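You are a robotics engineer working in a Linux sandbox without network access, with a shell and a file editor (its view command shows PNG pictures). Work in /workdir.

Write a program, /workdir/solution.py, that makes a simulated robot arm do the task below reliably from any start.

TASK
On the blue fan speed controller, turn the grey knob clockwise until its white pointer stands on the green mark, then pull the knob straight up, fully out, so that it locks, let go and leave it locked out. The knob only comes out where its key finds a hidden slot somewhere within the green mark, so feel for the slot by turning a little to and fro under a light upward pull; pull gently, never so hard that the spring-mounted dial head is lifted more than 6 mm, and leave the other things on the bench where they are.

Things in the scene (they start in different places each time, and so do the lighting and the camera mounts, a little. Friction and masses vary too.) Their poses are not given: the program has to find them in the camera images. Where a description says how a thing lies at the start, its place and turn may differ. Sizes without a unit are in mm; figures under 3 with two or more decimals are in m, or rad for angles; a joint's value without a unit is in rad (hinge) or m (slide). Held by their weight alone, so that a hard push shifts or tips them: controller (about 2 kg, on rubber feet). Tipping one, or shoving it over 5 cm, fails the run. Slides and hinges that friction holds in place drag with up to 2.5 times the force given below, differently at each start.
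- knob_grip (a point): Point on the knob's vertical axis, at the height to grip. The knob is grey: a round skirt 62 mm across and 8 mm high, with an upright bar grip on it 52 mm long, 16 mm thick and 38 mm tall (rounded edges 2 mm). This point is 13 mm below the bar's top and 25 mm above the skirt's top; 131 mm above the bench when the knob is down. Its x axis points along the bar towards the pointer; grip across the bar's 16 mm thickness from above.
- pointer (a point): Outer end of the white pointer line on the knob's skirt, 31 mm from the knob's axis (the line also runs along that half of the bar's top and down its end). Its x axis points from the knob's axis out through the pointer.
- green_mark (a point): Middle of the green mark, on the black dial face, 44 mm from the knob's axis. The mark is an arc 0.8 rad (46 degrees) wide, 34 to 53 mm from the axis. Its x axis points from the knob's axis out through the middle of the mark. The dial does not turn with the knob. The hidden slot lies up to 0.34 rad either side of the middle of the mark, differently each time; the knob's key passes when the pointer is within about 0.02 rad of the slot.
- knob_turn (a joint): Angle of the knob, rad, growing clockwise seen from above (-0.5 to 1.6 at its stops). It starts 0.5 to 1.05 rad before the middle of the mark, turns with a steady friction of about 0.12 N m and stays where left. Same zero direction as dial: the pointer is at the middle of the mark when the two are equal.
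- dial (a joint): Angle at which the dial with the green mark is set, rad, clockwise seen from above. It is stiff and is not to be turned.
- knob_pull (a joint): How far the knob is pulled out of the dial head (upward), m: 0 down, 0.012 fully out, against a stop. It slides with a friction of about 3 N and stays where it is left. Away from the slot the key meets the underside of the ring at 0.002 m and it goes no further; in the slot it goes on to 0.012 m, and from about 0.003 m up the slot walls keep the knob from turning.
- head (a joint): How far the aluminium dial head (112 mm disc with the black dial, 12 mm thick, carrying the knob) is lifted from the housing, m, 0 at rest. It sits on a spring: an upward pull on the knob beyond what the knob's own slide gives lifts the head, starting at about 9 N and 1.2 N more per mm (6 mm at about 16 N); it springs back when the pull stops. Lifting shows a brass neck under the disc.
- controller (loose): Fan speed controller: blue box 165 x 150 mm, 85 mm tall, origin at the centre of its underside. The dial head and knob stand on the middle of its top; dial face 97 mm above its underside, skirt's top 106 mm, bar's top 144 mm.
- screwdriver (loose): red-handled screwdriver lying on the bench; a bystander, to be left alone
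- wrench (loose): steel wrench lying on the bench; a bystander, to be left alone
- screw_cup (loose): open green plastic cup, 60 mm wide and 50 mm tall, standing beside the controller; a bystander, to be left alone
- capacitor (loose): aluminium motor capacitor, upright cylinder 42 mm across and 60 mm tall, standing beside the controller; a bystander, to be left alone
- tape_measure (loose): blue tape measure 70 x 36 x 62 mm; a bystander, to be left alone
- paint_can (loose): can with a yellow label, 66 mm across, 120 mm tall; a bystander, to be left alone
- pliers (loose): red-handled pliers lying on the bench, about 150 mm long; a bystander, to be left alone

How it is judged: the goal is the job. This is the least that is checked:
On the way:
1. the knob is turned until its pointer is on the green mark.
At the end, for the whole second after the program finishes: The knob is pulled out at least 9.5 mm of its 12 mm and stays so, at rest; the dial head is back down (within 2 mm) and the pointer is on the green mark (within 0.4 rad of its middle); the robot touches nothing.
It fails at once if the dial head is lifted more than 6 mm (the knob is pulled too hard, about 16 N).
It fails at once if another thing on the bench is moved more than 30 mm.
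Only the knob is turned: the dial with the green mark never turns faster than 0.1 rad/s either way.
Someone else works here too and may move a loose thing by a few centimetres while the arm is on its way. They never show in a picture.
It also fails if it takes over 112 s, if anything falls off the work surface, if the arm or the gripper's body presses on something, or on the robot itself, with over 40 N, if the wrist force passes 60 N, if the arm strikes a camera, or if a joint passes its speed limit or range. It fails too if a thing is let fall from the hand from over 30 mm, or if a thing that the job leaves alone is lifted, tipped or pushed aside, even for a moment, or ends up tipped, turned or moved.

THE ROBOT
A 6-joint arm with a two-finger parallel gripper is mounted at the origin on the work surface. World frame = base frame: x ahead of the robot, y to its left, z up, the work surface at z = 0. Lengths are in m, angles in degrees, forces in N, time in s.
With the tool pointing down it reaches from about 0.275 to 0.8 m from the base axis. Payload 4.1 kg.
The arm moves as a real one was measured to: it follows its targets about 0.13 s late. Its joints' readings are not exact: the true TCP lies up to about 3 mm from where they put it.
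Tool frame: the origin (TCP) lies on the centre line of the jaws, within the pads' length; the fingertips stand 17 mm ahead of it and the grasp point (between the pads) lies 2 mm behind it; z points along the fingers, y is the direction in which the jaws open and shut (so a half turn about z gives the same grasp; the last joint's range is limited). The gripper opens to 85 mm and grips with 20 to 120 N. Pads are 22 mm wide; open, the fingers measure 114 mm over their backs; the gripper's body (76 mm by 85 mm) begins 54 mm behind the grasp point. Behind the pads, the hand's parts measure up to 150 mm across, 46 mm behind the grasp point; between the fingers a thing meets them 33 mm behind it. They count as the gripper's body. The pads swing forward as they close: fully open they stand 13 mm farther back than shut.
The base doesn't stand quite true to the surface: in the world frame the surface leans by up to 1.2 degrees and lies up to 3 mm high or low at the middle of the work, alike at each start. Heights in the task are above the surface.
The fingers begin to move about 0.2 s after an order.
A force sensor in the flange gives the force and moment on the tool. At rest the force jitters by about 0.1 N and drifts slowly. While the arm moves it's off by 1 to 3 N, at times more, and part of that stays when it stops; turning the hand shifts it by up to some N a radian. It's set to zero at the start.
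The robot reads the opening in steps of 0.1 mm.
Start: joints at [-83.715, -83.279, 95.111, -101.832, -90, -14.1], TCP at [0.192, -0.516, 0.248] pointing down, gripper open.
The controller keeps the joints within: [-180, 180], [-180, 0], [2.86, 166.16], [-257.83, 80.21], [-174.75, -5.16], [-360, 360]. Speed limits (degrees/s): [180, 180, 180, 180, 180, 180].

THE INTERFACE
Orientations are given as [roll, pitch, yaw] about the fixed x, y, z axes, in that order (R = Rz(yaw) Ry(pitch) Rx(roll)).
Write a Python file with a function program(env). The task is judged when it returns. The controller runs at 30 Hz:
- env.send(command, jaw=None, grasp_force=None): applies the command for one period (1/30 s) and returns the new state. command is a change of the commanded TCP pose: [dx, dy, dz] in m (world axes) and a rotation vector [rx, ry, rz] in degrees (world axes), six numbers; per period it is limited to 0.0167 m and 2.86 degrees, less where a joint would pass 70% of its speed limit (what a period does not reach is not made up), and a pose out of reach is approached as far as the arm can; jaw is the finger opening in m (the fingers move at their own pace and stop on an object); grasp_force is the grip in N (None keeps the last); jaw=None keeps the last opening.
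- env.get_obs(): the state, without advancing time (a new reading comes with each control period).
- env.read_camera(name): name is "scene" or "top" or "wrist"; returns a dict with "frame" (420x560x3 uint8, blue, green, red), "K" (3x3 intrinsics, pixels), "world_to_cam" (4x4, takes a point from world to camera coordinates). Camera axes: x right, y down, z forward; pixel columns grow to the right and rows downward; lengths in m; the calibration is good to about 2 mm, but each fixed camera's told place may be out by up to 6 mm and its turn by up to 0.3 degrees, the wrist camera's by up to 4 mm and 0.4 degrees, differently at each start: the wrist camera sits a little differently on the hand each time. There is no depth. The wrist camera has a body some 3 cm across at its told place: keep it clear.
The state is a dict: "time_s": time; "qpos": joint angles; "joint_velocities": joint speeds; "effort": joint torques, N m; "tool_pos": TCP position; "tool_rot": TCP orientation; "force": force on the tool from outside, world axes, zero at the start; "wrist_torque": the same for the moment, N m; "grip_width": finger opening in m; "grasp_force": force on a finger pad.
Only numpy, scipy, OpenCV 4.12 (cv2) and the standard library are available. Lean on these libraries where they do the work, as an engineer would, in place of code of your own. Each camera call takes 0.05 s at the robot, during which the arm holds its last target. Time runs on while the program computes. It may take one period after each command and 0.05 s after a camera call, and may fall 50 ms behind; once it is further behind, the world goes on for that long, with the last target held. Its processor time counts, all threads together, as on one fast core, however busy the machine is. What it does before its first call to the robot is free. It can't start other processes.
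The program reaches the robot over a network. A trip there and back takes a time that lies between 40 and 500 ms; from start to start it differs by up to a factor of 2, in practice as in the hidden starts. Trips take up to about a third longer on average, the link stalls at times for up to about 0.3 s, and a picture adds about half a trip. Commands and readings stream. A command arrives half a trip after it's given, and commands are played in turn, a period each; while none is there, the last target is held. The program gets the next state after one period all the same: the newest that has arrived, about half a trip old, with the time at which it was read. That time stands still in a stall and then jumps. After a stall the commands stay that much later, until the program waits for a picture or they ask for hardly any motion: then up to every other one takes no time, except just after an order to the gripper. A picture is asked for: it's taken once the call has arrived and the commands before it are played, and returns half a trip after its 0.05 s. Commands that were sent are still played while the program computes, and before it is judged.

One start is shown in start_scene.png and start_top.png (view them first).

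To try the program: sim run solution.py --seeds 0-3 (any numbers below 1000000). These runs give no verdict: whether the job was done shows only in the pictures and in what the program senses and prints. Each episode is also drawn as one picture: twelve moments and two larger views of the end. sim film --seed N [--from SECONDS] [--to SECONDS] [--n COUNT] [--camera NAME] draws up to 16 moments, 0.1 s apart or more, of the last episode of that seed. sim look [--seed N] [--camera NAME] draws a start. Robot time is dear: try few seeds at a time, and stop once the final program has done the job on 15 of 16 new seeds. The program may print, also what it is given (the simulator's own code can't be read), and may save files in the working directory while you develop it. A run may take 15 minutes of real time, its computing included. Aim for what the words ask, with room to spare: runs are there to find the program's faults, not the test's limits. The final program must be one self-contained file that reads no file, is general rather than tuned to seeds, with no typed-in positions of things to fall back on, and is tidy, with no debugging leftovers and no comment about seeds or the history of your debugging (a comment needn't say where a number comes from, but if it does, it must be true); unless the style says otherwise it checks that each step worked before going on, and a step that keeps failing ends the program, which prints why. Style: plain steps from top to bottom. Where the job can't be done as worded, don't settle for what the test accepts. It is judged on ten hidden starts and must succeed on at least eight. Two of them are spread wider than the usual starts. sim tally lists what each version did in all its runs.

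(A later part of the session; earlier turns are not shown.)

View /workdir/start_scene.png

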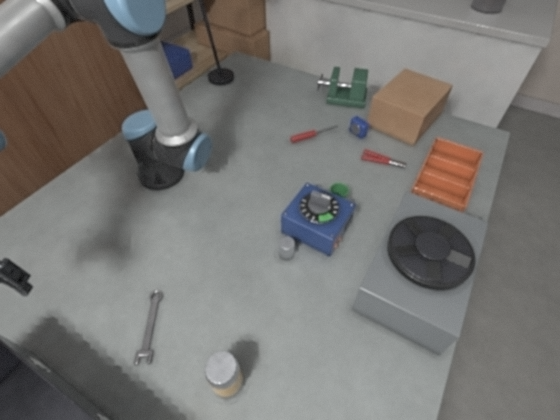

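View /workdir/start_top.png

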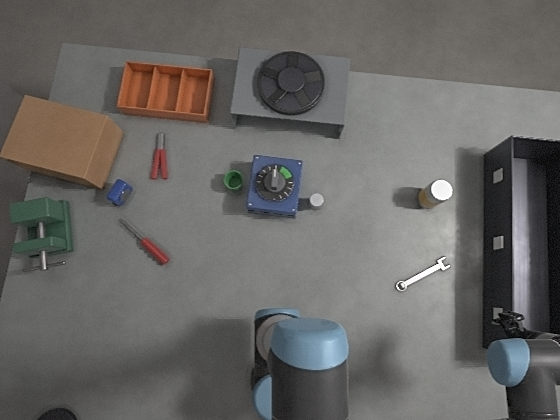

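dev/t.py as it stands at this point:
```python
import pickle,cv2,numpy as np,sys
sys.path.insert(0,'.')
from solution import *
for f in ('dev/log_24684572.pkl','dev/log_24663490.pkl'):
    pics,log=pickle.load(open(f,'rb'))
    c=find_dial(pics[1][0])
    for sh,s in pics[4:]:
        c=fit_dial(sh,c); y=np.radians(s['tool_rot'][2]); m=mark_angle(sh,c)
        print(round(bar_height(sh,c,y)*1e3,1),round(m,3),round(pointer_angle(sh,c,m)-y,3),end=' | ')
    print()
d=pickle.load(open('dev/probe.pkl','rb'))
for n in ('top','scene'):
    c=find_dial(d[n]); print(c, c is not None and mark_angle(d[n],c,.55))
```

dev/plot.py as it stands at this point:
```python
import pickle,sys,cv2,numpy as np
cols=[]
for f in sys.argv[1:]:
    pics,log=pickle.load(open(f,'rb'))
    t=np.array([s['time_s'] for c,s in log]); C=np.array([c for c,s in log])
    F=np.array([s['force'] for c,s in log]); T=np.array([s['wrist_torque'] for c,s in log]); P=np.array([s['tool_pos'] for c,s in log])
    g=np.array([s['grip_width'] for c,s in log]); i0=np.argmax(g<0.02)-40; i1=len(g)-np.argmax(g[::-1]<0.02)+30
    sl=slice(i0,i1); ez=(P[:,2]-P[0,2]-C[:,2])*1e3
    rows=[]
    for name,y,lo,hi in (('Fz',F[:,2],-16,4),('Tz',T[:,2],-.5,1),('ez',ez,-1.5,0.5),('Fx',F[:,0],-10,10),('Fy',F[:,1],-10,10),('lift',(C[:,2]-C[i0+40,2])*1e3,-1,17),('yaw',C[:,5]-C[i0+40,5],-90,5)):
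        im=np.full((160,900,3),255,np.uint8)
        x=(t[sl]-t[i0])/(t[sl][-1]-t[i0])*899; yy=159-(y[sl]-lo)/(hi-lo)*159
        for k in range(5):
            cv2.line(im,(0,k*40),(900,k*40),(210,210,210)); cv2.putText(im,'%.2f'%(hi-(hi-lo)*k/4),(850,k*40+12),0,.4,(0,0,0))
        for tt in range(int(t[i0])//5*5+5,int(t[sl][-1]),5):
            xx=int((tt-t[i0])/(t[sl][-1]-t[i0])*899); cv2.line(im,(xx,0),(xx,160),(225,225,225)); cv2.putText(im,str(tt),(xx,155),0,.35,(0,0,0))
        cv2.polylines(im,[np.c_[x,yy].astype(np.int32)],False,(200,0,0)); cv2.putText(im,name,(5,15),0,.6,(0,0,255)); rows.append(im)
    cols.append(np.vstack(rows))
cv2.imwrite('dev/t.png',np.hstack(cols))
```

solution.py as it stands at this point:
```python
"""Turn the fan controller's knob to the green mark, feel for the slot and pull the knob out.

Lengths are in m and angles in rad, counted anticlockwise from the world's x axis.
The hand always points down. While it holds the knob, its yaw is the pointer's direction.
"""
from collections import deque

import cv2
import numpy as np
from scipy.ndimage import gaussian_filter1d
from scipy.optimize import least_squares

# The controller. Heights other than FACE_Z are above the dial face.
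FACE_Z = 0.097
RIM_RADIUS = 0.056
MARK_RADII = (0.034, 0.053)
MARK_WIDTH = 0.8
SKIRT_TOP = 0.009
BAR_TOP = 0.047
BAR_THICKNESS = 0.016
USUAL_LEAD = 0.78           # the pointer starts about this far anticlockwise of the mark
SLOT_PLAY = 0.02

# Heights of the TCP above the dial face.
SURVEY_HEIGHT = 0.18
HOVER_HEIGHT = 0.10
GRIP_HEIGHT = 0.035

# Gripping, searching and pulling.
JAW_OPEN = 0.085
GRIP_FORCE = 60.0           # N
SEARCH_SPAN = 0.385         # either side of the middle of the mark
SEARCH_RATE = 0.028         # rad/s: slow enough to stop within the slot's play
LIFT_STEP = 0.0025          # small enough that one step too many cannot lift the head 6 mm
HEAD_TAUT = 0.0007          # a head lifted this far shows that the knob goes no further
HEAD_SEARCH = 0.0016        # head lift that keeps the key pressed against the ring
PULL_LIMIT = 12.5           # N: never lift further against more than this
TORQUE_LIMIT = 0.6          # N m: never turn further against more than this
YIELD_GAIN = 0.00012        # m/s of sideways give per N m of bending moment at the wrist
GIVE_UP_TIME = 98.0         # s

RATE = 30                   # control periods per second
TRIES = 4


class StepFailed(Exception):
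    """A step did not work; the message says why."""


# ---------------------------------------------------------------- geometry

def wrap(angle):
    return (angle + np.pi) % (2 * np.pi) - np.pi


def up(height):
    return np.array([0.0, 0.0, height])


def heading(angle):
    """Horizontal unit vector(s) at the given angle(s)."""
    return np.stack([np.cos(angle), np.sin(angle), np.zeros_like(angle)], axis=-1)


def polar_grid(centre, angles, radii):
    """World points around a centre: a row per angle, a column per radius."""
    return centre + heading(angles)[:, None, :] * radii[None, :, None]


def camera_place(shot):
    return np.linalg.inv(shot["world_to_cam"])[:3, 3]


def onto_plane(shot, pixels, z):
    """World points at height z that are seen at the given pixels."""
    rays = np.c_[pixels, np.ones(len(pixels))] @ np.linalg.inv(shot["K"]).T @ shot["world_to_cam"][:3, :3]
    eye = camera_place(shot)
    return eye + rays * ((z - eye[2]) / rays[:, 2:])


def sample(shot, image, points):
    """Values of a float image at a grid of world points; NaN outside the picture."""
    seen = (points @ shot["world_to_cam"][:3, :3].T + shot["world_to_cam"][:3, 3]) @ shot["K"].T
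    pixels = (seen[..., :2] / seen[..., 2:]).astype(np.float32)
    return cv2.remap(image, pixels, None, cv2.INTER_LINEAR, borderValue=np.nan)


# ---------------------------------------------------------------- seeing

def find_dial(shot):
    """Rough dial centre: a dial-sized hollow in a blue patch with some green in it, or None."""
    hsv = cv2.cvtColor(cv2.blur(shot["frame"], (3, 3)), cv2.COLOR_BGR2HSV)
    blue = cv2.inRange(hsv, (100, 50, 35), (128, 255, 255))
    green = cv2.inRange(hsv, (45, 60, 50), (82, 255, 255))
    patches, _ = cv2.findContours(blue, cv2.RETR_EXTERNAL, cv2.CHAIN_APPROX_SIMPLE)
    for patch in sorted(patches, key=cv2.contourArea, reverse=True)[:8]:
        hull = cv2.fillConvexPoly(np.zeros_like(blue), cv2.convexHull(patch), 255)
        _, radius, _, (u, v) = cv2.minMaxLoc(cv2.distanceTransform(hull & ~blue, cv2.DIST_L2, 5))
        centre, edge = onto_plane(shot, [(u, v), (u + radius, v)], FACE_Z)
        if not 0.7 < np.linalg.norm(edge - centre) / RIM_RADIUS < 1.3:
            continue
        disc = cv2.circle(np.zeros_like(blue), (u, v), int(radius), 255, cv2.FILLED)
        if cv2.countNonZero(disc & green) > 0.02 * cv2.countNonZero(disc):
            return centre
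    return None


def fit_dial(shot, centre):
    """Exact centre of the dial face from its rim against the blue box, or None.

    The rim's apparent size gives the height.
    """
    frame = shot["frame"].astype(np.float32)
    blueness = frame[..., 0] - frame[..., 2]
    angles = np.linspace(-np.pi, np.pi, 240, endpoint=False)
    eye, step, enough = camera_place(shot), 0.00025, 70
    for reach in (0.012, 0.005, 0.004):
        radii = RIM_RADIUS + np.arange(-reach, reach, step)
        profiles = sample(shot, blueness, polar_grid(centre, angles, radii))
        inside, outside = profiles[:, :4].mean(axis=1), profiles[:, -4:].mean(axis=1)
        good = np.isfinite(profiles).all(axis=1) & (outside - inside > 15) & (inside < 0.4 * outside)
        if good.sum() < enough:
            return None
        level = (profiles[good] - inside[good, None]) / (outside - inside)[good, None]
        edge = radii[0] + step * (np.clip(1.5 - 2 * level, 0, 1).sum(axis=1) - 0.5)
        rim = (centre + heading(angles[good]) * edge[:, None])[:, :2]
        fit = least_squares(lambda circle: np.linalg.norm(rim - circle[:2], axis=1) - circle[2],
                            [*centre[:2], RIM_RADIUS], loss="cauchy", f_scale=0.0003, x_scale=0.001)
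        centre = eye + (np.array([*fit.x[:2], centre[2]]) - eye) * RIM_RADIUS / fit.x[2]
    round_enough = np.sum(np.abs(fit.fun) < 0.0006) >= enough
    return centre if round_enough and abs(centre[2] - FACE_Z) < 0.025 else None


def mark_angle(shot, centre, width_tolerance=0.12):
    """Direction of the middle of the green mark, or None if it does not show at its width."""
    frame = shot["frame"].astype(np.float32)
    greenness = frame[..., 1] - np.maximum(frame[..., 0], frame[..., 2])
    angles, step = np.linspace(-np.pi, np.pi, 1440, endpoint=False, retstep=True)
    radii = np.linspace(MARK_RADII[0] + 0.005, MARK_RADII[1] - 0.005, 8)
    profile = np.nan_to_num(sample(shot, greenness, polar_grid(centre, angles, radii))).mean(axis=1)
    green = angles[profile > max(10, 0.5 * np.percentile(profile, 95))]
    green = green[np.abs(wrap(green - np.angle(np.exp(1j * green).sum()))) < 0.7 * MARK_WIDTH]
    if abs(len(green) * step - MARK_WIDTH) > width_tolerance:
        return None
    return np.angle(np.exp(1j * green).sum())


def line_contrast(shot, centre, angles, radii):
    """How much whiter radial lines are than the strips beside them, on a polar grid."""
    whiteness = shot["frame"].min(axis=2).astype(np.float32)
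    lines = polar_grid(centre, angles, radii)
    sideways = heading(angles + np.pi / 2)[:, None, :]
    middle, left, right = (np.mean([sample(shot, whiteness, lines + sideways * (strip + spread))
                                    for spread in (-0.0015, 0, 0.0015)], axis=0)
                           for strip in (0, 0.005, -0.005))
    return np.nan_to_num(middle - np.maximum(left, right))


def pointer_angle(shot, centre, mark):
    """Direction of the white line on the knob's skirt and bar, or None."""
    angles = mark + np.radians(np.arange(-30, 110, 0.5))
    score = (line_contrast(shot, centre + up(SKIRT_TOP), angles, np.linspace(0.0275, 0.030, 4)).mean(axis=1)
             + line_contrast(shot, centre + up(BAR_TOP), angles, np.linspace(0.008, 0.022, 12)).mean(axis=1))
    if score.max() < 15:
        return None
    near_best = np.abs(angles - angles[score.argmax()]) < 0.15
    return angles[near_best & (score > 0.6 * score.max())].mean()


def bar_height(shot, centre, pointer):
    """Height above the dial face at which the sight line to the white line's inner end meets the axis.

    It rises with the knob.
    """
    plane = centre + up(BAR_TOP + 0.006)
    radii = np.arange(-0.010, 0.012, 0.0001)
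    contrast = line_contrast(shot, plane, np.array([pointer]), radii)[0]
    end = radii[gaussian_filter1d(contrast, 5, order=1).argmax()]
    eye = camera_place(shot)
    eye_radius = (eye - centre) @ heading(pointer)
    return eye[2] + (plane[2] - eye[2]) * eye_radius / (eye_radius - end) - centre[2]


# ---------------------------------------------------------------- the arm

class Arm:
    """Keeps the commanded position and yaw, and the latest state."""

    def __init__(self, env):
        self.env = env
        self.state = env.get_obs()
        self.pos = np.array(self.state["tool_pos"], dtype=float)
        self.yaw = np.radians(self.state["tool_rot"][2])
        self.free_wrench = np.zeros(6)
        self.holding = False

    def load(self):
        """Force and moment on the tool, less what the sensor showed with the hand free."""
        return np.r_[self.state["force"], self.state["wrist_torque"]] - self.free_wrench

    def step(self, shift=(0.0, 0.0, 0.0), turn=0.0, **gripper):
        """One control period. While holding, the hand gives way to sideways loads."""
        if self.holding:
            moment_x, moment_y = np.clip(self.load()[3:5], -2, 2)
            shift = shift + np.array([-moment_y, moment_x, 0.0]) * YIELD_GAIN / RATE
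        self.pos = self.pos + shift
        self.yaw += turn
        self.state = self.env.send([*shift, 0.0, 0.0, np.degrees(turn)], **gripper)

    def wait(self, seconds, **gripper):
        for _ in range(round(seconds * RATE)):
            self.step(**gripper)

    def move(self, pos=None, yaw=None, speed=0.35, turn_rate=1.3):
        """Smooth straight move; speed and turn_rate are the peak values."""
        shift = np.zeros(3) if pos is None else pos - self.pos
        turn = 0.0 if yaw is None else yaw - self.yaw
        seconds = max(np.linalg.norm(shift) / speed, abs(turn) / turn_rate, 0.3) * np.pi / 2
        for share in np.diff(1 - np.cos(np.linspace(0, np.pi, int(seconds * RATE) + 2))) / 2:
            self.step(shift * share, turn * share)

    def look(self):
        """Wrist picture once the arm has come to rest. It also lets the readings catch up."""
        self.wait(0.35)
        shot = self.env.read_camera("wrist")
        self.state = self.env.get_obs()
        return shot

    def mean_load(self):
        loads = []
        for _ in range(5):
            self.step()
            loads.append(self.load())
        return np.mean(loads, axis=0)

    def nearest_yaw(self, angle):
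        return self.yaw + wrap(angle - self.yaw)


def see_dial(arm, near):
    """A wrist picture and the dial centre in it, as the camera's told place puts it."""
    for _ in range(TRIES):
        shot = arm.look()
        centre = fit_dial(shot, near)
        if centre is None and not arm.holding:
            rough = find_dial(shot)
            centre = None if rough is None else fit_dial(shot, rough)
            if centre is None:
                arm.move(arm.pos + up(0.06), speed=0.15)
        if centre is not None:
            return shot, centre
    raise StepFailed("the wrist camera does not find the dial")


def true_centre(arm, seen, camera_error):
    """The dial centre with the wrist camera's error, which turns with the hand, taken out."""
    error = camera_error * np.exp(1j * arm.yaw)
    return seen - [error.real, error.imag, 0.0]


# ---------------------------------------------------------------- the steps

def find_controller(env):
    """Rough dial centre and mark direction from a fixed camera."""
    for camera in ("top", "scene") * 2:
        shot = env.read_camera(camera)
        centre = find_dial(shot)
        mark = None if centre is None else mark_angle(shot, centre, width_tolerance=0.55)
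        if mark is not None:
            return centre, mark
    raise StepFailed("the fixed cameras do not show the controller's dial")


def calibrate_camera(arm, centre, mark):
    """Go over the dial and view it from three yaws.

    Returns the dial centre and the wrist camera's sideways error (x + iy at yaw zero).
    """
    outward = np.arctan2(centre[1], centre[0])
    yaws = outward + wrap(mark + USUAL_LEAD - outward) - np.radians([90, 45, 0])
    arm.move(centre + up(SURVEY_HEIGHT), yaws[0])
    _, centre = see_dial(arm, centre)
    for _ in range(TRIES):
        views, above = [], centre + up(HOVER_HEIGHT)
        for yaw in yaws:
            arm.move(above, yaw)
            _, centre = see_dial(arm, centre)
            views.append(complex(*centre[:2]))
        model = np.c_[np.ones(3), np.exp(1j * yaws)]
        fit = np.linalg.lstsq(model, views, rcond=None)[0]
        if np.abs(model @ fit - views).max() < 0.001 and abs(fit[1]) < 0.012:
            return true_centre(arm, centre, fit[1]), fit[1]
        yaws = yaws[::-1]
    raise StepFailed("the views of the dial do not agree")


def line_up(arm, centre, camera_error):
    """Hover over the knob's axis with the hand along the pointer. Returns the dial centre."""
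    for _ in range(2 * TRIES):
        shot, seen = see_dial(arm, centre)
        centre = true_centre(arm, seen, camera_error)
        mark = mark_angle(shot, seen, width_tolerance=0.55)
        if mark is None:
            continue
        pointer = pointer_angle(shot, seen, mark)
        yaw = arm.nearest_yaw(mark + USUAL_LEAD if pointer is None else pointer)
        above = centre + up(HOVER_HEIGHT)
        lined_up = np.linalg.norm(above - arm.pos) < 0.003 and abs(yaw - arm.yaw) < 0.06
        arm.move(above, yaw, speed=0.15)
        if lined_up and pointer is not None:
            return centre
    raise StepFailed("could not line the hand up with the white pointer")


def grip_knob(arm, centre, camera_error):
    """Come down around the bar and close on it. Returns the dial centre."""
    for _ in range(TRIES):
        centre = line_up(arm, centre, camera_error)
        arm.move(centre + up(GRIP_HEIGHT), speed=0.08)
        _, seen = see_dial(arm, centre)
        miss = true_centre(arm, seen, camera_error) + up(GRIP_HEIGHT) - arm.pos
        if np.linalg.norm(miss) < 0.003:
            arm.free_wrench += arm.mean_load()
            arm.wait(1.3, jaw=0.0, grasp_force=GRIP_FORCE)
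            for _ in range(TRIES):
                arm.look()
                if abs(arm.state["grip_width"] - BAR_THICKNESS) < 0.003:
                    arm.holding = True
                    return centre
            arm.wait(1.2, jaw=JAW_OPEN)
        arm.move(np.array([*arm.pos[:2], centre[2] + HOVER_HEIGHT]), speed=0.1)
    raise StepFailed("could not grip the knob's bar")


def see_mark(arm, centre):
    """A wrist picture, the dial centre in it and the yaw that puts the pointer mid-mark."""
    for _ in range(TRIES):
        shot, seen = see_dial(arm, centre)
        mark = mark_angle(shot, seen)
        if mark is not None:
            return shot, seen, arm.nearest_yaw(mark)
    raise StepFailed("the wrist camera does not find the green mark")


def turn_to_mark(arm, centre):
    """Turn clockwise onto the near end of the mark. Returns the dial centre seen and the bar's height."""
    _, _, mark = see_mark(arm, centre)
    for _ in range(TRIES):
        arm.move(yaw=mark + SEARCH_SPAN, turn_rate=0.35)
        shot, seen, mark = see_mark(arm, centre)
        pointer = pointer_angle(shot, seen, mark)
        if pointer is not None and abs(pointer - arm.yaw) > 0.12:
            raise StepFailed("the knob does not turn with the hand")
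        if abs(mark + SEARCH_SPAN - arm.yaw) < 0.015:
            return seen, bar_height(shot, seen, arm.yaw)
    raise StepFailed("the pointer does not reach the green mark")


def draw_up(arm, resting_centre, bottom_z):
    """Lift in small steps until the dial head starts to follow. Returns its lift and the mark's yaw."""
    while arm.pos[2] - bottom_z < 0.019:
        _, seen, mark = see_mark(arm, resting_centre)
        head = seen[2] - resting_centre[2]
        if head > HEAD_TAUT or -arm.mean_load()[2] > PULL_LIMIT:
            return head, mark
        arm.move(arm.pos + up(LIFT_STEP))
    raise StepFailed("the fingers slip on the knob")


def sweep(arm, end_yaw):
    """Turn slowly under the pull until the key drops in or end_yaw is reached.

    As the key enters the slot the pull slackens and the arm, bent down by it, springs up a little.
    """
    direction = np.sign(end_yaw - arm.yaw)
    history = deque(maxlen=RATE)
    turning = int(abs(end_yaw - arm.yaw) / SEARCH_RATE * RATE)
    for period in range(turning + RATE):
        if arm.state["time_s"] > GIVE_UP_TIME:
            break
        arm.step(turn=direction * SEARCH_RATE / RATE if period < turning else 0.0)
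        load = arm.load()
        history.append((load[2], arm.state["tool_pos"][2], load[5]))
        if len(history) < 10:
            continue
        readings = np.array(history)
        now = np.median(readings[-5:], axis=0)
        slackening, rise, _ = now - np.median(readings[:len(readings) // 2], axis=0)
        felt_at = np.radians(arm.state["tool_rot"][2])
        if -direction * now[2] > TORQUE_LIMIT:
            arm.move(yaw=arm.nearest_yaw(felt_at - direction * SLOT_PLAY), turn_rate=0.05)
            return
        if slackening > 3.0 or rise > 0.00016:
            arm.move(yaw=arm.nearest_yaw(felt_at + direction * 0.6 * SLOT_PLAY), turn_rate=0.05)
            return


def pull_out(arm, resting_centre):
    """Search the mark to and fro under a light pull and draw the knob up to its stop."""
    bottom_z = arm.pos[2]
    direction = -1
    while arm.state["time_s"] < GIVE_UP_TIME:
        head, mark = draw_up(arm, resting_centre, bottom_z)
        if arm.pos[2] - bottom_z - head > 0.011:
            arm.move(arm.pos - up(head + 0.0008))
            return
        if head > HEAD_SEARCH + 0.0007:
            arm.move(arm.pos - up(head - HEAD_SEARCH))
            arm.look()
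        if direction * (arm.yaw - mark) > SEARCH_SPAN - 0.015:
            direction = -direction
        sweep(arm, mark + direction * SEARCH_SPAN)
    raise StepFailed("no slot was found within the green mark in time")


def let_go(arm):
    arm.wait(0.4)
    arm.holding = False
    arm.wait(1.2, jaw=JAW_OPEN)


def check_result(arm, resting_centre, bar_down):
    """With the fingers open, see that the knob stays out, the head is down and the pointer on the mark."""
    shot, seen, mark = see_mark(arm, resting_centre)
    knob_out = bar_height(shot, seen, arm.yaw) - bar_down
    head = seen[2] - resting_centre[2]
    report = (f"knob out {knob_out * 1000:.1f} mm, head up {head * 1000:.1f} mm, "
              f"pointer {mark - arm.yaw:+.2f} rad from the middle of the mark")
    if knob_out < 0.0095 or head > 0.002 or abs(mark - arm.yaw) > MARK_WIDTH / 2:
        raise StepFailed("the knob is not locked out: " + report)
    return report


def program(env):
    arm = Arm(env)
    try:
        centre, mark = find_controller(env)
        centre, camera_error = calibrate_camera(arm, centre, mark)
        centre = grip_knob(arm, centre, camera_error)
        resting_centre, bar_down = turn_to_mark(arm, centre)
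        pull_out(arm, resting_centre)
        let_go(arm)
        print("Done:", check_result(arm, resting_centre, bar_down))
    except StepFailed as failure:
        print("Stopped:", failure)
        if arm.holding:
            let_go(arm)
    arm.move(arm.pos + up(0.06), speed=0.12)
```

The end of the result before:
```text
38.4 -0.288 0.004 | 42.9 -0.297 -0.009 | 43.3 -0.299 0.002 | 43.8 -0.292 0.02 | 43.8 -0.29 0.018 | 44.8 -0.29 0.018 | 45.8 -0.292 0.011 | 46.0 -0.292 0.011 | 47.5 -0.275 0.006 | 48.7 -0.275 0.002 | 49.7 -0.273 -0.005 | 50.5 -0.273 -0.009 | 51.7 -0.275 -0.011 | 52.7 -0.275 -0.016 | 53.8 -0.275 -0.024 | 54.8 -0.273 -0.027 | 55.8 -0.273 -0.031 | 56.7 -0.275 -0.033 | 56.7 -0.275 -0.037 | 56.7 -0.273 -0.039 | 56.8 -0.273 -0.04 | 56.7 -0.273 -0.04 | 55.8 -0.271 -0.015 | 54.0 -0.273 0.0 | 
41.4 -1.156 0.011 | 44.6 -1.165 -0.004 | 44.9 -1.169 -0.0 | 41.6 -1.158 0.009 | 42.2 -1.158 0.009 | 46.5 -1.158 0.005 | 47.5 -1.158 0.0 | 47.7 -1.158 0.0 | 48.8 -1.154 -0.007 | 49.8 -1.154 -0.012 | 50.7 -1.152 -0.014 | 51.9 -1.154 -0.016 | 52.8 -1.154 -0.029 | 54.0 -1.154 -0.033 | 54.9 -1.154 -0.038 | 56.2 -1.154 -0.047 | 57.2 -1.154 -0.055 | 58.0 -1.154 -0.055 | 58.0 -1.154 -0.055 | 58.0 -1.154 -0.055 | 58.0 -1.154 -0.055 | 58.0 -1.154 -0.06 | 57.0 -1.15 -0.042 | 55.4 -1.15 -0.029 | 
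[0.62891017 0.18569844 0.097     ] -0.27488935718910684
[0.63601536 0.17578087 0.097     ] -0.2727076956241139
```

```bash
cd /workdir; python3 - <<'E'
s=open('/workdir/solution.py').read()
old=s[s.index("    contrast = line_contrast(shot, plane"):s.index("    eye = camera_place(shot)\n    eye_radius")]
s=s.replace(old,'''    whiteness = shot["frame"].min(axis=2).astype(np.float32)
    profile = np.nan_to_num(sample(shot, whiteness, polar_grid(plane, np.array([pointer]), radii)))[0]
    end = radii[gaussian_filter1d(profile, 3, order=1).argmax()]
''').replace("SEARCH_SPAN = 0.385 ","SEARCH_SPAN = 0.365 ")
open('/workdir/solution.py','w').write(s)
E
python3 dev/t.py; cat solution.py dev/wrap.py > dev/run.py; rm dev/log_*; sim run dev/run.py --seeds 3-6
```

```text
38.4 -0.288 0.004 | 42.9 -0.297 -0.009 | 43.1 -0.299 0.002 | 43.8 -0.292 0.02 | 43.6 -0.29 0.018 | 44.8 -0.29 0.018 | 45.8 -0.292 0.011 | 46.0 -0.292 0.011 | 47.7 -0.275 0.006 | 48.7 -0.275 0.002 | 49.7 -0.273 -0.005 | 50.7 -0.273 -0.009 | 51.7 -0.275 -0.011 | 52.8 -0.275 -0.016 | 53.8 -0.275 -0.024 | 54.8 -0.273 -0.027 | 55.8 -0.273 -0.031 | 56.7 -0.275 -0.033 | 56.7 -0.275 -0.037 | 56.7 -0.273 -0.039 | 56.8 -0.273 -0.04 | 56.7 -0.273 -0.04 | 56.0 -0.271 -0.015 | 54.0 -0.273 0.0 | 
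41.2 -1.156 0.011 | 44.6 -1.165 -0.004 | 44.9 -1.169 -0.0 | 45.6 -1.158 0.009 | 45.9 -1.158 0.009 | 46.9 -1.158 0.005 | 47.8 -1.158 0.0 | 48.0 -1.158 0.0 | 48.8 -1.154 -0.007 | 49.8 -1.154 -0.012 | 50.7 -1.152 -0.014 | 51.9 -1.154 -0.016 | 53.0 -1.154 -0.029 | 54.1 -1.154 -0.033 | 55.1 -1.154 -0.038 | 56.2 -1.154 -0.047 | 57.3 -1.154 -0.055 | 58.0 -1.154 -0.055 | 58.0 -1.154 -0.055 | 58.0 -1.154 -0.055 | 58.0 -1.154 -0.055 | 58.0 -1.154 -0.06 | 57.0 -1.15 -0.042 | 55.4 -1.15 -0.029 | 
[0.62891017 0.18569844 0.097     ] -0.27488935718910684
[0.63601536 0.17578087 0.097     ] -0.2727076956241139
seed 3: ran (48.67 s)
  peaks (forces smoothed over 0.04 s; joint_speed as a share of its limit): {'wrist_N': 11.24, 'joint_speed': 0.39}
  printed:
      9.1 calibrate_camera z 197.8 yaw 0.202 load [-1.6   0.48 -0.48 -0.01  0.03 -0.  ] -> (array([ 0.5798, -0.0481,  0.099 ]), (-0.0011571189597525408-0.00020970908493256747j))
     16.4 grip_knob z 133.9 yaw 0.116 load [-2.15  2.85  3.85  0.61  0.43  0.15] -> [ 0.5797 -0.0482  0.0989]
     19.6 turn_to_mark z 133.9 yaw -0.198 load [-0.76  2.75  2.91  0.53  0.13  0.16] -> (array([ 0.5786, -0.0484,  0.0983]), 0.04391913428370278)
     23.6 draw_up z 138.9 yaw -0.198 load [  4.26   1.04 -11.23  -0.09  -0.99   0.14] -> (0.0015824029981802434, -0.5585053606381853)
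     36.2 sweep z 138.9 yaw -0.535 load [-1.2   1.67 -6.93  0.1   0.39  0.17] -> None
     43.2 draw_up z 148.9 yaw -0.535 load [  1.82   1.53 -11.63   0.05  -0.47   0.13] -> (0.001722353523964687, -0.5475970528132206)
     43.7 pull_out z 146.3 yaw -0.535 load [  1.13   1.98 -11.15   0.06  -0.4    0.13] -> None
    Done: knob out 11.6 mm, head up 1.2 mm, pointer -0.01 rad from the middle of the mark
    /workdir/dev/log_24965296.pkl
seed 4: ran (78.24 s)
  peaks (forces smoothed over 0.04 s; joint_speed as a share of its limit): {'wrist_N': 11.36, 'joint_speed': 0.39}
  printed:
      8.9 calibrate_camera z 192.8 yaw -0.352 load [ 2.86 -1.16  0.23 -0.04 -0.09  0.03] -> (array([ 0.5939, -0.0257,  0.0935]), (-0.0006199044930023522-0.0003610257716164496j))
     14.6 grip_knob z 128.5 yaw -0.295 load [ 0.3   3.05  2.53  0.52  0.07 -0.22] -> [ 0.5939 -0.0257  0.0935]
     18.6 turn_to_mark z 128.5 yaw -0.807 load [-0.59  1.58  1.76  0.19 -0.07  0.22] -> (array([ 0.5931, -0.0258,  0.0934]), 0.0446153400299758)
     22.3 draw_up z 133.5 yaw -0.807 load [  2.1    1.11 -10.64  -0.15  -1.     0.18] -> (0.0015462975764542475, -1.1606439525762289)
     49.0 sweep z 133.5 yaw -1.525 load [-2.58  1.95 -9.   -0.28 -0.17  0.4 ] -> None
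     51.3 draw_up z 136.0 yaw -1.525 load [ -1.96   2.21 -11.44  -0.19  -0.32   0.38] -> (0.0007805798129915942, -1.2806353386508391)
     56.6 sweep z 136.0 yaw -1.646 load [ -2.85   2.03 -10.52  -0.29  -0.22   0.33] -> None
     58.9 draw_up z 138.5 yaw -1.646 load [ -3.29   2.18 -10.87  -0.19  -0.29   0.32] -> (0.0008199451656885903, -1.4049900478554354)
     64.3 sweep z 138.5 yaw -1.770 load [ -2.52   1.96 -10.16  -0.34  -0.29   0.3 ] -> None
     65.2 draw_up z 138.5 yaw -1.770 load [ -2.89   2.23 -10.4   -0.3   -0.24   0.3 ] -> (0.0007726726440383525, -1.5271630954950384)
     70.5 sweep z 138.5 yaw -1.892 load [ -3.09   2.84 -10.63  -0.34  -0.3    0.27] -> None
     72.8 draw_up z 141.0 yaw -1.892 load [ -3.04   2.66 -10.83  -0.28  -0.38   0.26] -> (0.0008963122065059337, -1.6515178046996342)
     73.3 pull_out z 139.3 yaw -1.892 load [ -2.87   2.92 -10.91  -0.26  -0.32   0.26] -> None
    Done: knob out 10.3 mm, head up 0.4 mm, pointer +0.24 rad from the middle of the mark
    /workdir/dev/log_25011547.pkl
seed 5: ran (51.27 s)
  peaks (forces smoothed over 0.04 s; joint_speed as a share of its limit): {'wrist_N': 11.03, 'joint_speed': 0.39}
  printed:
     10.7 calibrate_camera z 190.4 yaw -0.005 load [-0.77 -2.33  0.59 -0.14  0.04  0.08] -> (array([0.5738, 0.1797, 0.0917]), (0.0013840866779006636-0.0014737136461782869j))
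     18.7 grip_knob z 126.9 yaw -0.140 load [-0.11  3.12  1.15  0.48 -0.01  0.18] -> [0.574  0.1797 0.0919]
     22.2 turn_to_mark z 126.9 yaw -0.455 load [ 0.73  2.63  1.54  0.24 -0.    0.21] -> (array([0.5743, 0.1777, 0.0918]), 0.04401878270641507)
     26.7 draw_up z 131.9 yaw -0.455 load [  3.81   1.53 -11.04  -0.04  -0.79   0.11] -> (0.0014194961643753945, -0.8159414253073489)
     37.6 sweep z 131.9 yaw -0.743 load [-2.53  0.8  -4.81 -0.28  0.76  0.19] -> None
     45.6 draw_up z 141.9 yaw -0.743 load [  2.84   3.5  -11.8    0.19  -0.64   0.09] -> (0.0013511093281174946, -0.8137597637423558)
     46.1 pull_out z 139.7 yaw -0.743 load [  2.33   3.28 -11.81   0.19  -0.63   0.1 ] -> None
    Done: knob out 12.3 mm, head up 0.3 mm, pointer -0.07 rad from the middle of the mark
    /workdir/dev/log_24966659.pkl
seed 6: ran (55.38 s)
  peaks (forces smoothed over 0.04 s; joint_speed as a share of its limit): {'wrist_N': 11.03, 'joint_speed': 0.39}
  printed:
      9.1 calibrate_camera z 198.2 yaw -0.232 load [-3.52 -0.43  0.65 -0.02  0.13 -0.08] -> (array([0.5095, 0.0415, 0.0993]), (-0.0013479821537367579-0.001431516784578759j))
     16.3 grip_knob z 134.4 yaw -0.107 load [-0.63  3.98  3.47  0.67  0.27 -0.13] -> [0.5095 0.0414 0.0994]
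     21.9 turn_to_mark z 134.4 yaw -0.645 load [ 1.44  4.22  2.93  0.37  0.06 -0.18] -> (array([0.5074, 0.0409, 0.099 ]), 0.04397032917780555)
     25.8 draw_up z 139.4 yaw -0.645 load [  3.94   2.97 -10.34  -0.07  -0.71  -0.1 ] -> (0.0015109157377168614, -1.0101093045917182)
     42.9 sweep z 139.4 yaw -1.109 load [ 0.9   2.72 -6.11  0.    0.52  0.33] -> None
     50.0 draw_up z 149.4 yaw -1.109 load [  4.1    2.67 -12.64   0.05  -0.55   0.28] -> (0.0009910355073017574, -0.9948376736367679)
     50.5 pull_out z 147.6 yaw -1.109 load [  4.43   3.16 -12.03   0.08  -0.52   0.27] -> None
    Done: knob out 12.3 mm, head up 0.4 mm, pointer +0.11 rad from the middle of the mark
    /workdir/dev/log_24974114.pkl
seed 3 drawn, picture: /workdir/pics/film_9_3.png
seed 4 drawn, picture: /workdir/pics/film_9_4.png
seed 5 drawn, picture: /workdir/pics/film_9_5.png
seed 6 drawn, picture: /workdir/pics/film_9_6.png
4 run
```

```bash
cd /workdir; python3 dev/plot.py dev/log_25011547.pkl dev/log_24974114.pkl; sim film --seed 4 --from 18 --to 76 --n 12 --camera wrist
```

View /workdir/dev/t.png

View /workdir/pics/film_9_4.png

```text
picture: /workdir/pics/part_0_4.png
```

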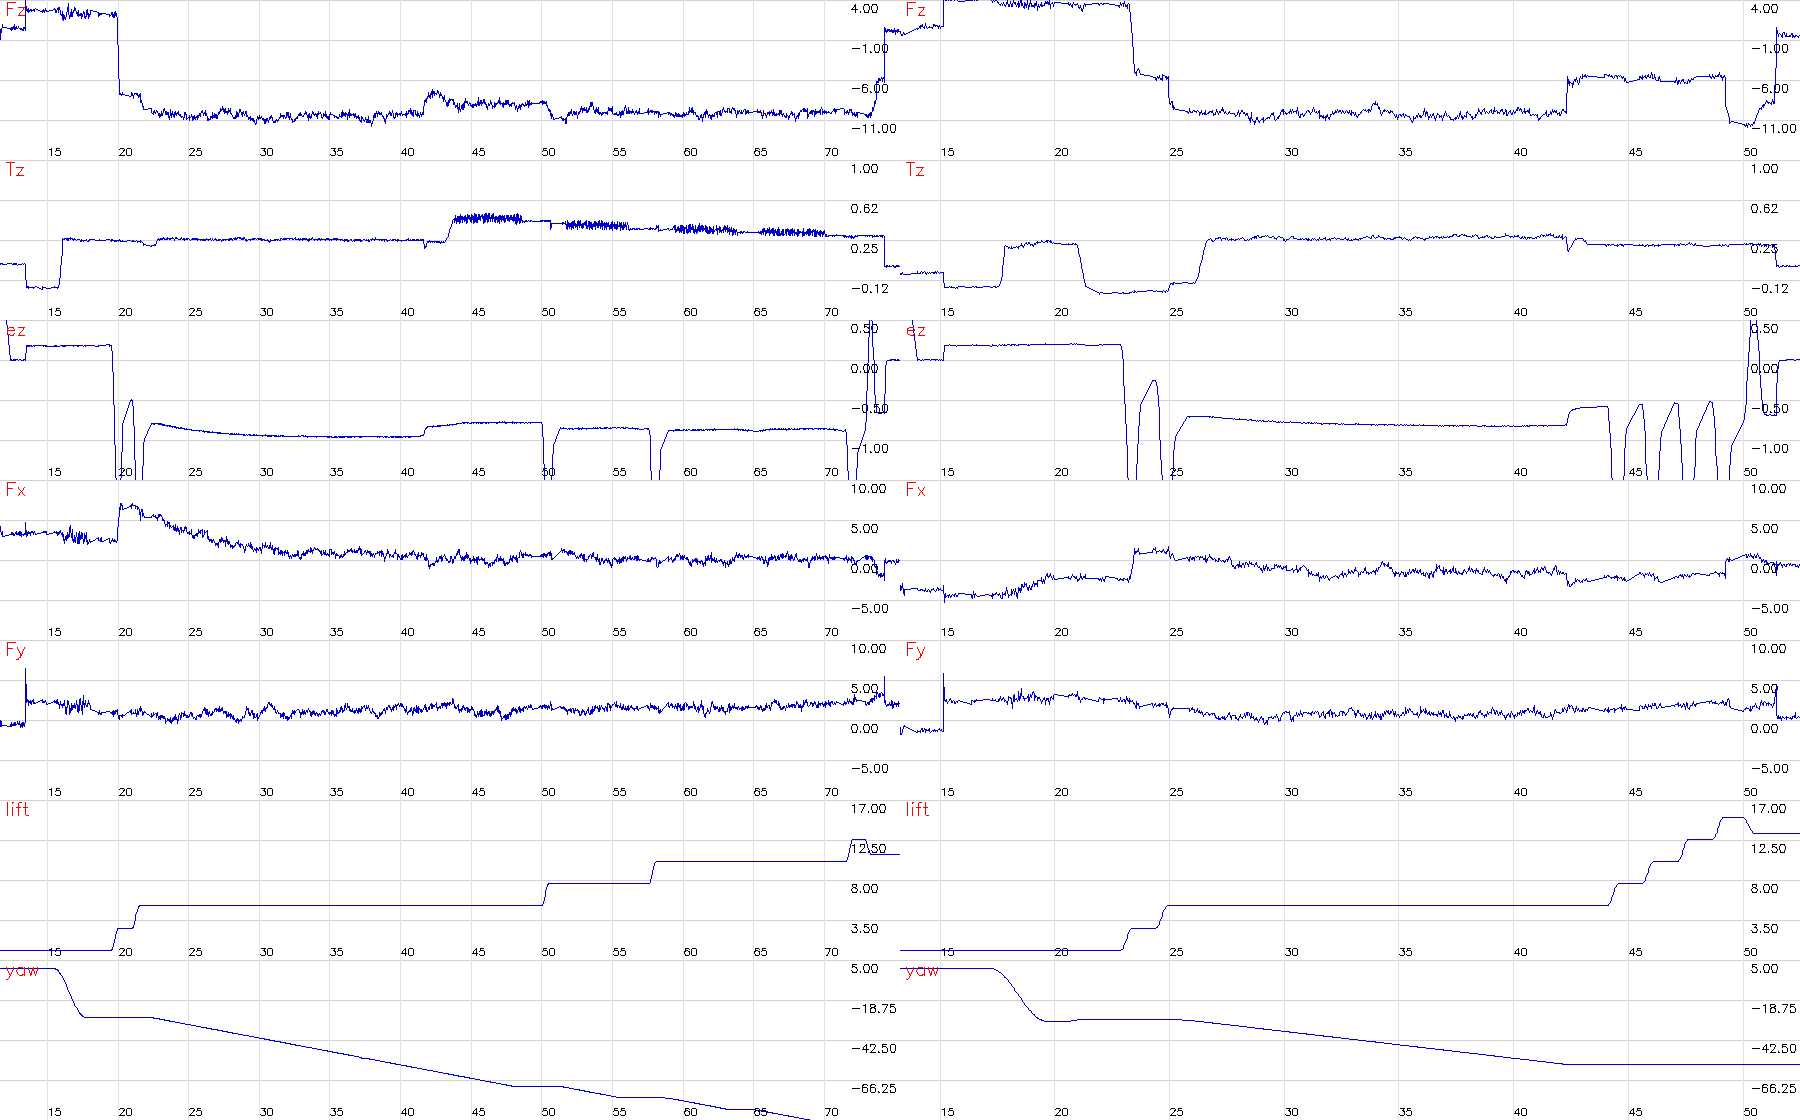

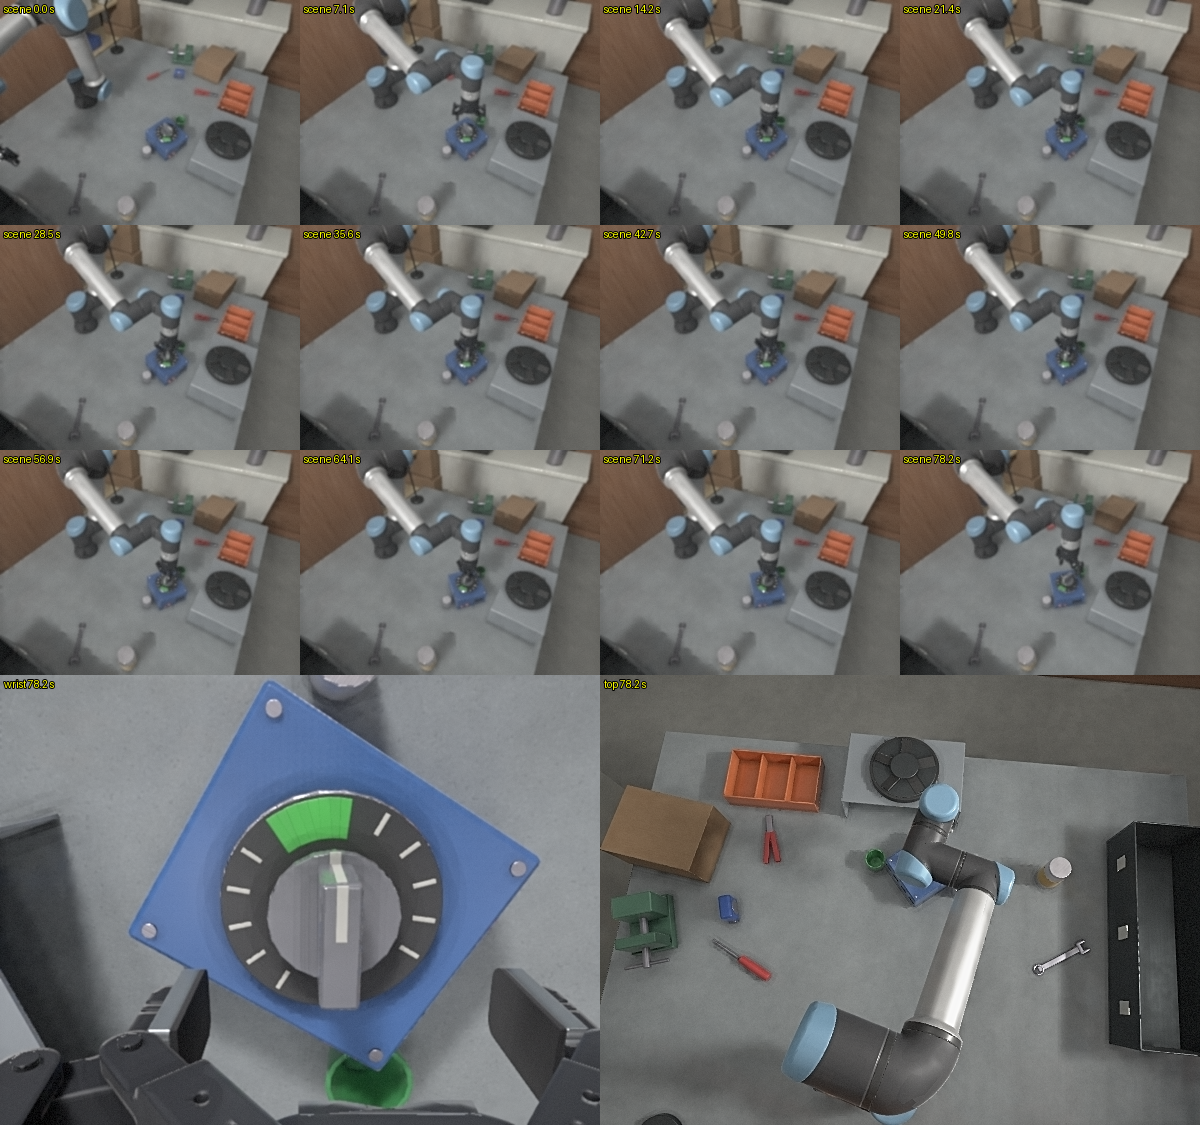

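```bash
cd /workdir; cat > dev/t2.py <<'E'
import pickle,numpy as np
pics,log=pickle.load(open('dev/log_25011547.pkl','rb'))
z0=log[0][1]['tool_pos'][2]
for c,s in log:
    if 41.1<s['time_s']<42.1: print(round(s['time_s'],2),round((s['tool_pos'][2]-z0-c[2])*1e3,3),s['force'][2].round(1),s['wrist_torque'][2].round(2))
E
python3 dev/t2.py
python3 - <<'E'
s=open('/workdir/solution.py').read()
s=s.replace("from collections import deque\n\n","")
s=s.replace("SLOT_PLAY = 0.02\n","")
a=s.index("# Gripping, searching"); b=s.index("RATE = 30")
s=s[:a]+'''# Gripping and searching.
JAW_OPEN = 0.085
JAW_CLEAR = 0.032
GRIP_FORCE = 60.0           # N
YIELD_GAIN = 0.00012        # m/s of sideways give per N m of bending moment at the wrist
SEARCH_SPAN = 0.365         # either side of the middle of the mark
SEARCH_STEP = 0.028         # less than the 0.04 rad over which the key passes
SEARCH_RATE = 0.085         # rad/s
TORQUE_LIMIT = 0.5          # N m: more than this means that the key is against a slot wall
GIVE_UP_TIME = 96.0         # s

# Lifts of the hand from where it gripped. Arm and fingers give about 1.3 mm before the head rises.
LIGHT_LIFT = 0.0028         # the key lies lightly against the ring
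TUG_LIFT = 0.0050           # the head is lifted about 1.5 mm, unless the key enters the slot
FULL_LIFT = 0.0150          # the knob is against its stop and the head is lifted about 1.5 mm
SLACK_LIFT = 0.0124         # the knob is fully out and the head is down
HEAD_LIMIT = 0.0022         # never lift further with the head higher than this
PULL_LIMIT = 13.0           # N: nor against more than this

'''+s[b:]
s=s.replace('''    def move(self, pos=None, yaw=None, speed=0.35, turn_rate=1.3):''','''    def move(self, pos=None, yaw=None, speed=0.35, turn_rate=1.3, least_time=0.45):''')
s=s.replace("seconds = max(np.linalg.norm(shift) / speed, abs(turn) / turn_rate, 0.3) * np.pi / 2","seconds = max(np.pi / 2 * max(np.linalg.norm(shift) / speed, abs(turn) / turn_rate), least_time)")
s=s.replace('''    def look(self):''','''    def move_to_height(self, z):
        self.move(self.pos + up(z - self.pos[2]), speed=0.015, least_time=0.2)

    def look(self, settle=0.35):''').replace("        self.wait(0.35)\n        shot","        self.wait(settle)\n        shot")
a=s.index("def draw_up("); b=s.index("def check_result")
s=s[:a]+'''def tug(arm, grip_z):
    """Pull briefly and ease back to the light pull. Returns the pull and the arm's sag that remain.

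    If the key has entered the slot, the knob stays up and both turn negative.
    """
    arm.move_to_height(grip_z + TUG_LIFT)
    arm.wait(0.2)
    arm.move_to_height(grip_z + LIGHT_LIFT)
    arm.look(settle=0.25)
    return -arm.load()[2], arm.pos[2] - arm.state["tool_pos"][2]


def turn_a_step(arm, direction):
    periods = round(SEARCH_STEP / SEARCH_RATE * RATE)
    for _ in range(periods):
        arm.step(turn=direction * SEARCH_STEP / periods)


def draw_out(arm, resting_centre, grip_z):
    """Lift in small steps while watching the head. True if the knob came up to its stop."""
    for lift in np.linspace(TUG_LIFT, FULL_LIFT, 6)[1:]:
        arm.move_to_height(grip_z + lift)
        _, seen = see_dial(arm, resting_centre)
        head, pull = seen[2] - resting_centre[2], -arm.load()[2]
        if head > HEAD_LIMIT or pull > PULL_LIMIT:
            break
    return lift - head > SLACK_LIFT


def pull_out(arm, resting_centre):
    """Feel along the mark, to and fro, until the key enters the slot, and draw the knob out."""
    grip_z = arm.pos[2]
    mark = arm.yaw - SEARCH_SPAN
    direction = -1
    last_pull, last_sag = 0.0, 0.0
    while arm.state["time_s"] < GIVE_UP_TIME:
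        pull, sag = tug(arm, grip_z)
        slack = sag < 0 or last_sag - sag > 0.0002 or last_pull - pull > 4.0
        if slack or abs(arm.load()[5]) > TORQUE_LIMIT:
            if draw_out(arm, resting_centre, grip_z):
                arm.move_to_height(grip_z + SLACK_LIFT)
                return
            arm.move_to_height(grip_z + LIGHT_LIFT)
        last_pull, last_sag = pull, sag
        if direction * (arm.yaw - mark) > SEARCH_SPAN:
            _, _, mark = see_mark(arm, resting_centre)
            direction = np.sign(mark - arm.yaw)
        turn_a_step(arm, direction)
    raise StepFailed("no slot was found within the green mark in time")


def let_go(arm):
    arm.wait(0.4)
    arm.holding = False
    arm.wait(0.9, jaw=JAW_CLEAR)


'''+s[b:]
open('/workdir/solution.py','w').write(s)
w=open('/workdir/dev/wrap.py').read()
w=w[:w.index("for _n in")]+'''for _n in ('calibrate_camera','grip_knob','turn_to_mark','draw_out','pull_out'): _trace(_n)
_tug=tug; _T=[]
def tug(arm,z):
    r=_tug(arm,z); _T.append('%.1f/%.2f/%.2f'%(r[0],r[1]*1e3,arm.load()[5])); return r
_sd=see_dial; _D=[]
def see_dial(arm,near):
    r=_sd(arm,near)
    if arm.holding: _D.append('%.1f/%.1f/%.3f'%((r[1][2]-near[2])*1e3,-arm.load()[2],mark_angle(*r) or 9))
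    return r
_p2=program
def program(env):
    _T.clear(); _D.clear(); _p2(env); print('tugs',*_T); print('head/pull/mark',*_D)
'''
open('/workdir/dev/wrap.py','w').write(w)
E
cat solution.py dev/wrap.py > dev/run.py; mkdir -p dev/old; mv dev/log_* dev/old; sim run dev/run.py --seeds 4,6,7
```

```text
41.14 -0.965 -10.6 0.24
41.17 -0.965 -10.6 0.25
41.2 -0.965 -10.2 0.24
41.23 -0.964 -10.0 0.25
41.27 -0.965 -10.2 0.24
41.3 -0.965 -10.5 0.25
41.33 -0.961 -10.7 0.24
41.38 -0.958 -10.2 0.25
41.4 -0.965 -10.2 0.24
41.43 -0.965 -10.3 0.25
41.48 -0.958 -10.6 0.24
41.51 -0.951 -10.6 0.25
41.53 -0.958 -10.1 0.25
41.57 -0.958 -10.4 0.24
41.6 -0.951 -10.4 0.25
41.64 -0.952 -10.1 0.25
41.65 -0.951 -9.9 0.25
41.7 -0.913 -8.8 0.17
41.74 -0.87 -8.6 0.18
41.77 -0.867 -8.6 0.18
41.8 -0.862 -8.9 0.19
41.84 -0.855 -8.7 0.21
41.86 -0.854 -8.7 0.21
41.89 -0.851 -8.2 0.22
41.92 -0.846 -8.4 0.23
41.95 -0.841 -8.1 0.22
41.99 -0.84 -7.6 0.22
42.04 -0.841 -8.2 0.24
42.08 -0.84 -8.2 0.23
seed 4: ran (65.78 s)
  peaks (forces smoothed over 0.04 s; joint_speed as a share of its limit): {'wrist_N': 12.68, 'joint_speed': 0.39}
  printed:
      8.9 calibrate_camera z 192.8 yaw -0.352 load [ 2.96 -0.95 -0.16 -0.04 -0.08  0.02] -> (array([ 0.5938, -0.0257,  0.0935]), (-0.0006114451089844692-0.0003560855666444693j))
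     14.6 grip_knob z 128.5 yaw -0.295 load [-0.17  3.53  1.84  0.55  0.08 -0.22] -> [ 0.5938 -0.0257  0.0935]
     18.5 turn_to_mark z 128.5 yaw -0.807 load [-0.75  1.87  1.35  0.2  -0.08  0.22] -> (array([ 0.5931, -0.0258,  0.0934]), 0.0446127635342429)
     53.2 draw_out z 135.5 yaw -1.311 load [  0.54   0.87 -12.52  -0.25  -0.84   0.18] -> False
     61.0 draw_out z 143.5 yaw -1.339 load [ -0.61   2.43 -11.27  -0.03  -0.62   0.18] -> True
     61.3 pull_out z 140.9 yaw -1.339 load [ -0.51   2.36 -11.25  -0.04  -0.63   0.18] -> None
    Done: knob out 13.0 mm, head up -0.1 mm, pointer +0.19 rad from the middle of the mark
    /workdir/dev/log_25250508.pkl
    tugs 1.6/0.19/0.16 0.6/0.17/0.20 0.7/0.16/0.21 0.8/0.15/0.21 0.9/0.15/0.20 0.8/0.14/0.21 1.7/0.13/0.20 1.0/0.12/0.22 0.3/0.12/0.20 0.5/0.10/0.21 1.0/0.11/0.20 0.4/0.10/0.20 0.2/0.09/0.20 -0.2/0.09/0.20 0.1/0.09/0.20 -0.4/0.07/0.21 0.1/0.06/0.20 -1.2/0.04/0.19 -0.9/-0.01/0.20 -6.3/-0.31/0.17
    head/pull/mark -0.2/-2.0/-1.172 -0.2/-1.4/-1.161 3.0/12.5/-1.150 0.2/9.5/-1.150 0.2/9.7/-1.150 0.2/9.1/-1.150 0.1/9.5/-1.150 1.7/11.3/-1.150
seed 6: ran (68.09 s)
  peaks (forces smoothed over 0.04 s; joint_speed as a share of its limit): {'wrist_N': 12.75, 'joint_speed': 0.39}
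  printed:
      9.1 calibrate_camera z 198.2 yaw -0.232 load [-3.59 -0.09  0.84 -0.01  0.13 -0.08] -> (array([0.5095, 0.0415, 0.0993]), (-0.001360753631344176-0.001433339312430815j))
     16.2 grip_knob z 134.4 yaw -0.107 load [-0.59  3.85  3.71  0.64  0.28 -0.13] -> [0.5095 0.0414 0.0994]
     21.8 turn_to_mark z 134.4 yaw -0.645 load [ 1.41  3.44  3.04  0.34  0.07 -0.21] -> (array([0.5074, 0.0409, 0.099 ]), 0.0439697836542354)
     46.4 draw_out z 141.4 yaw -0.981 load [  5.28   1.56 -13.07  -0.27  -0.84   0.25] -> False
     53.5 draw_out z 141.4 yaw -1.065 load [  5.25   1.88 -13.04  -0.25  -0.85   0.27] -> False
     63.2 draw_out z 149.4 yaw -1.121 load [  6.04   2.23 -11.88  -0.02  -0.89   0.32] -> True
     63.5 pull_out z 146.8 yaw -1.121 load [  5.93   2.64 -12.06  -0.01  -0.89   0.32] -> None
    Done: knob out 13.6 mm, head up -0.5 mm, pointer +0.12 rad from the middle of the mark
    /workdir/dev/log_25251834.pkl
    tugs -1.1/0.10/-0.08 -1.5/0.07/0.30 -1.2/0.06/0.30 -0.5/0.05/0.31 -0.7/0.04/0.32 -1.8/0.04/0.31 -2.8/0.04/0.30 -1.8/0.03/0.31 -1.8/0.03/0.33 -1.9/0.02/0.31 -1.2/0.02/0.33 -1.9/0.01/0.31 -2.3/-0.01/0.31 -3.9/0.04/0.29 -2.5/0.02/0.30 -2.6/-0.00/0.31 -3.2/0.01/0.34 -3.5/-0.07/0.30
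    head/pull/mark -0.7/-3.8/-1.030 -0.4/-3.5/-1.010 -0.5/-3.0/-1.010 2.6/13.1/-1.001 2.3/13.0/-1.001 -0.7/6.4/-0.999 -0.7/6.7/-0.999 -0.7/6.6/-0.999 -0.6/8.3/-0.999 1.1/11.9/-0.999
seed 7: ran (32.44 s)
  peaks (forces smoothed over 0.04 s; joint_speed as a share of its limit): {'wrist_N': 11.17, 'joint_speed': 0.39}
  printed:
      9.9 calibrate_camera z 193.1 yaw -0.128 load [-2.18  1.45  1.13  0.05  0.04  0.03] -> (array([0.5668, 0.2218, 0.0943]), (-0.0016592342036150852+0.0005056918711615172j))
     17.1 grip_knob z 129.2 yaw -0.288 load [ 0.27  1.98  1.53  0.33 -0.01 -0.13] -> [0.5669 0.2217 0.0942]
     20.1 turn_to_mark z 129.2 yaw -0.582 load [ 0.46  2.43  1.54  0.19 -0.04  0.13] -> (array([0.5659, 0.2229, 0.0936]), 0.04453225870109981)
     27.6 draw_out z 144.2 yaw -0.582 load [  3.32   1.87 -11.25   0.15  -0.72   0.08] -> True
     27.9 pull_out z 141.6 yaw -0.582 load [  3.29   1.71 -11.19   0.16  -0.71   0.08] -> None
    Done: knob out 12.0 mm, head up 0.1 mm, pointer -0.36 rad from the middle of the mark
    /workdir/dev/log_25197763.pkl
    tugs -4.4/-0.35/0.11
    head/pull/mark -0.7/-1.6/-0.947 -0.6/-1.5/-0.938 0.1/7.0/-0.938 0.0/7.4/-0.938 0.1/6.3/-0.938 0.0/8.2/-0.938 1.6/11.3/-0.940
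seed 4 drawn, picture: /workdir/pics/film_12_4.png
seed 6 drawn, picture: /workdir/pics/film_12_6.png
seed 7 drawn, picture: /workdir/pics/film_12_7.png
3 run
```

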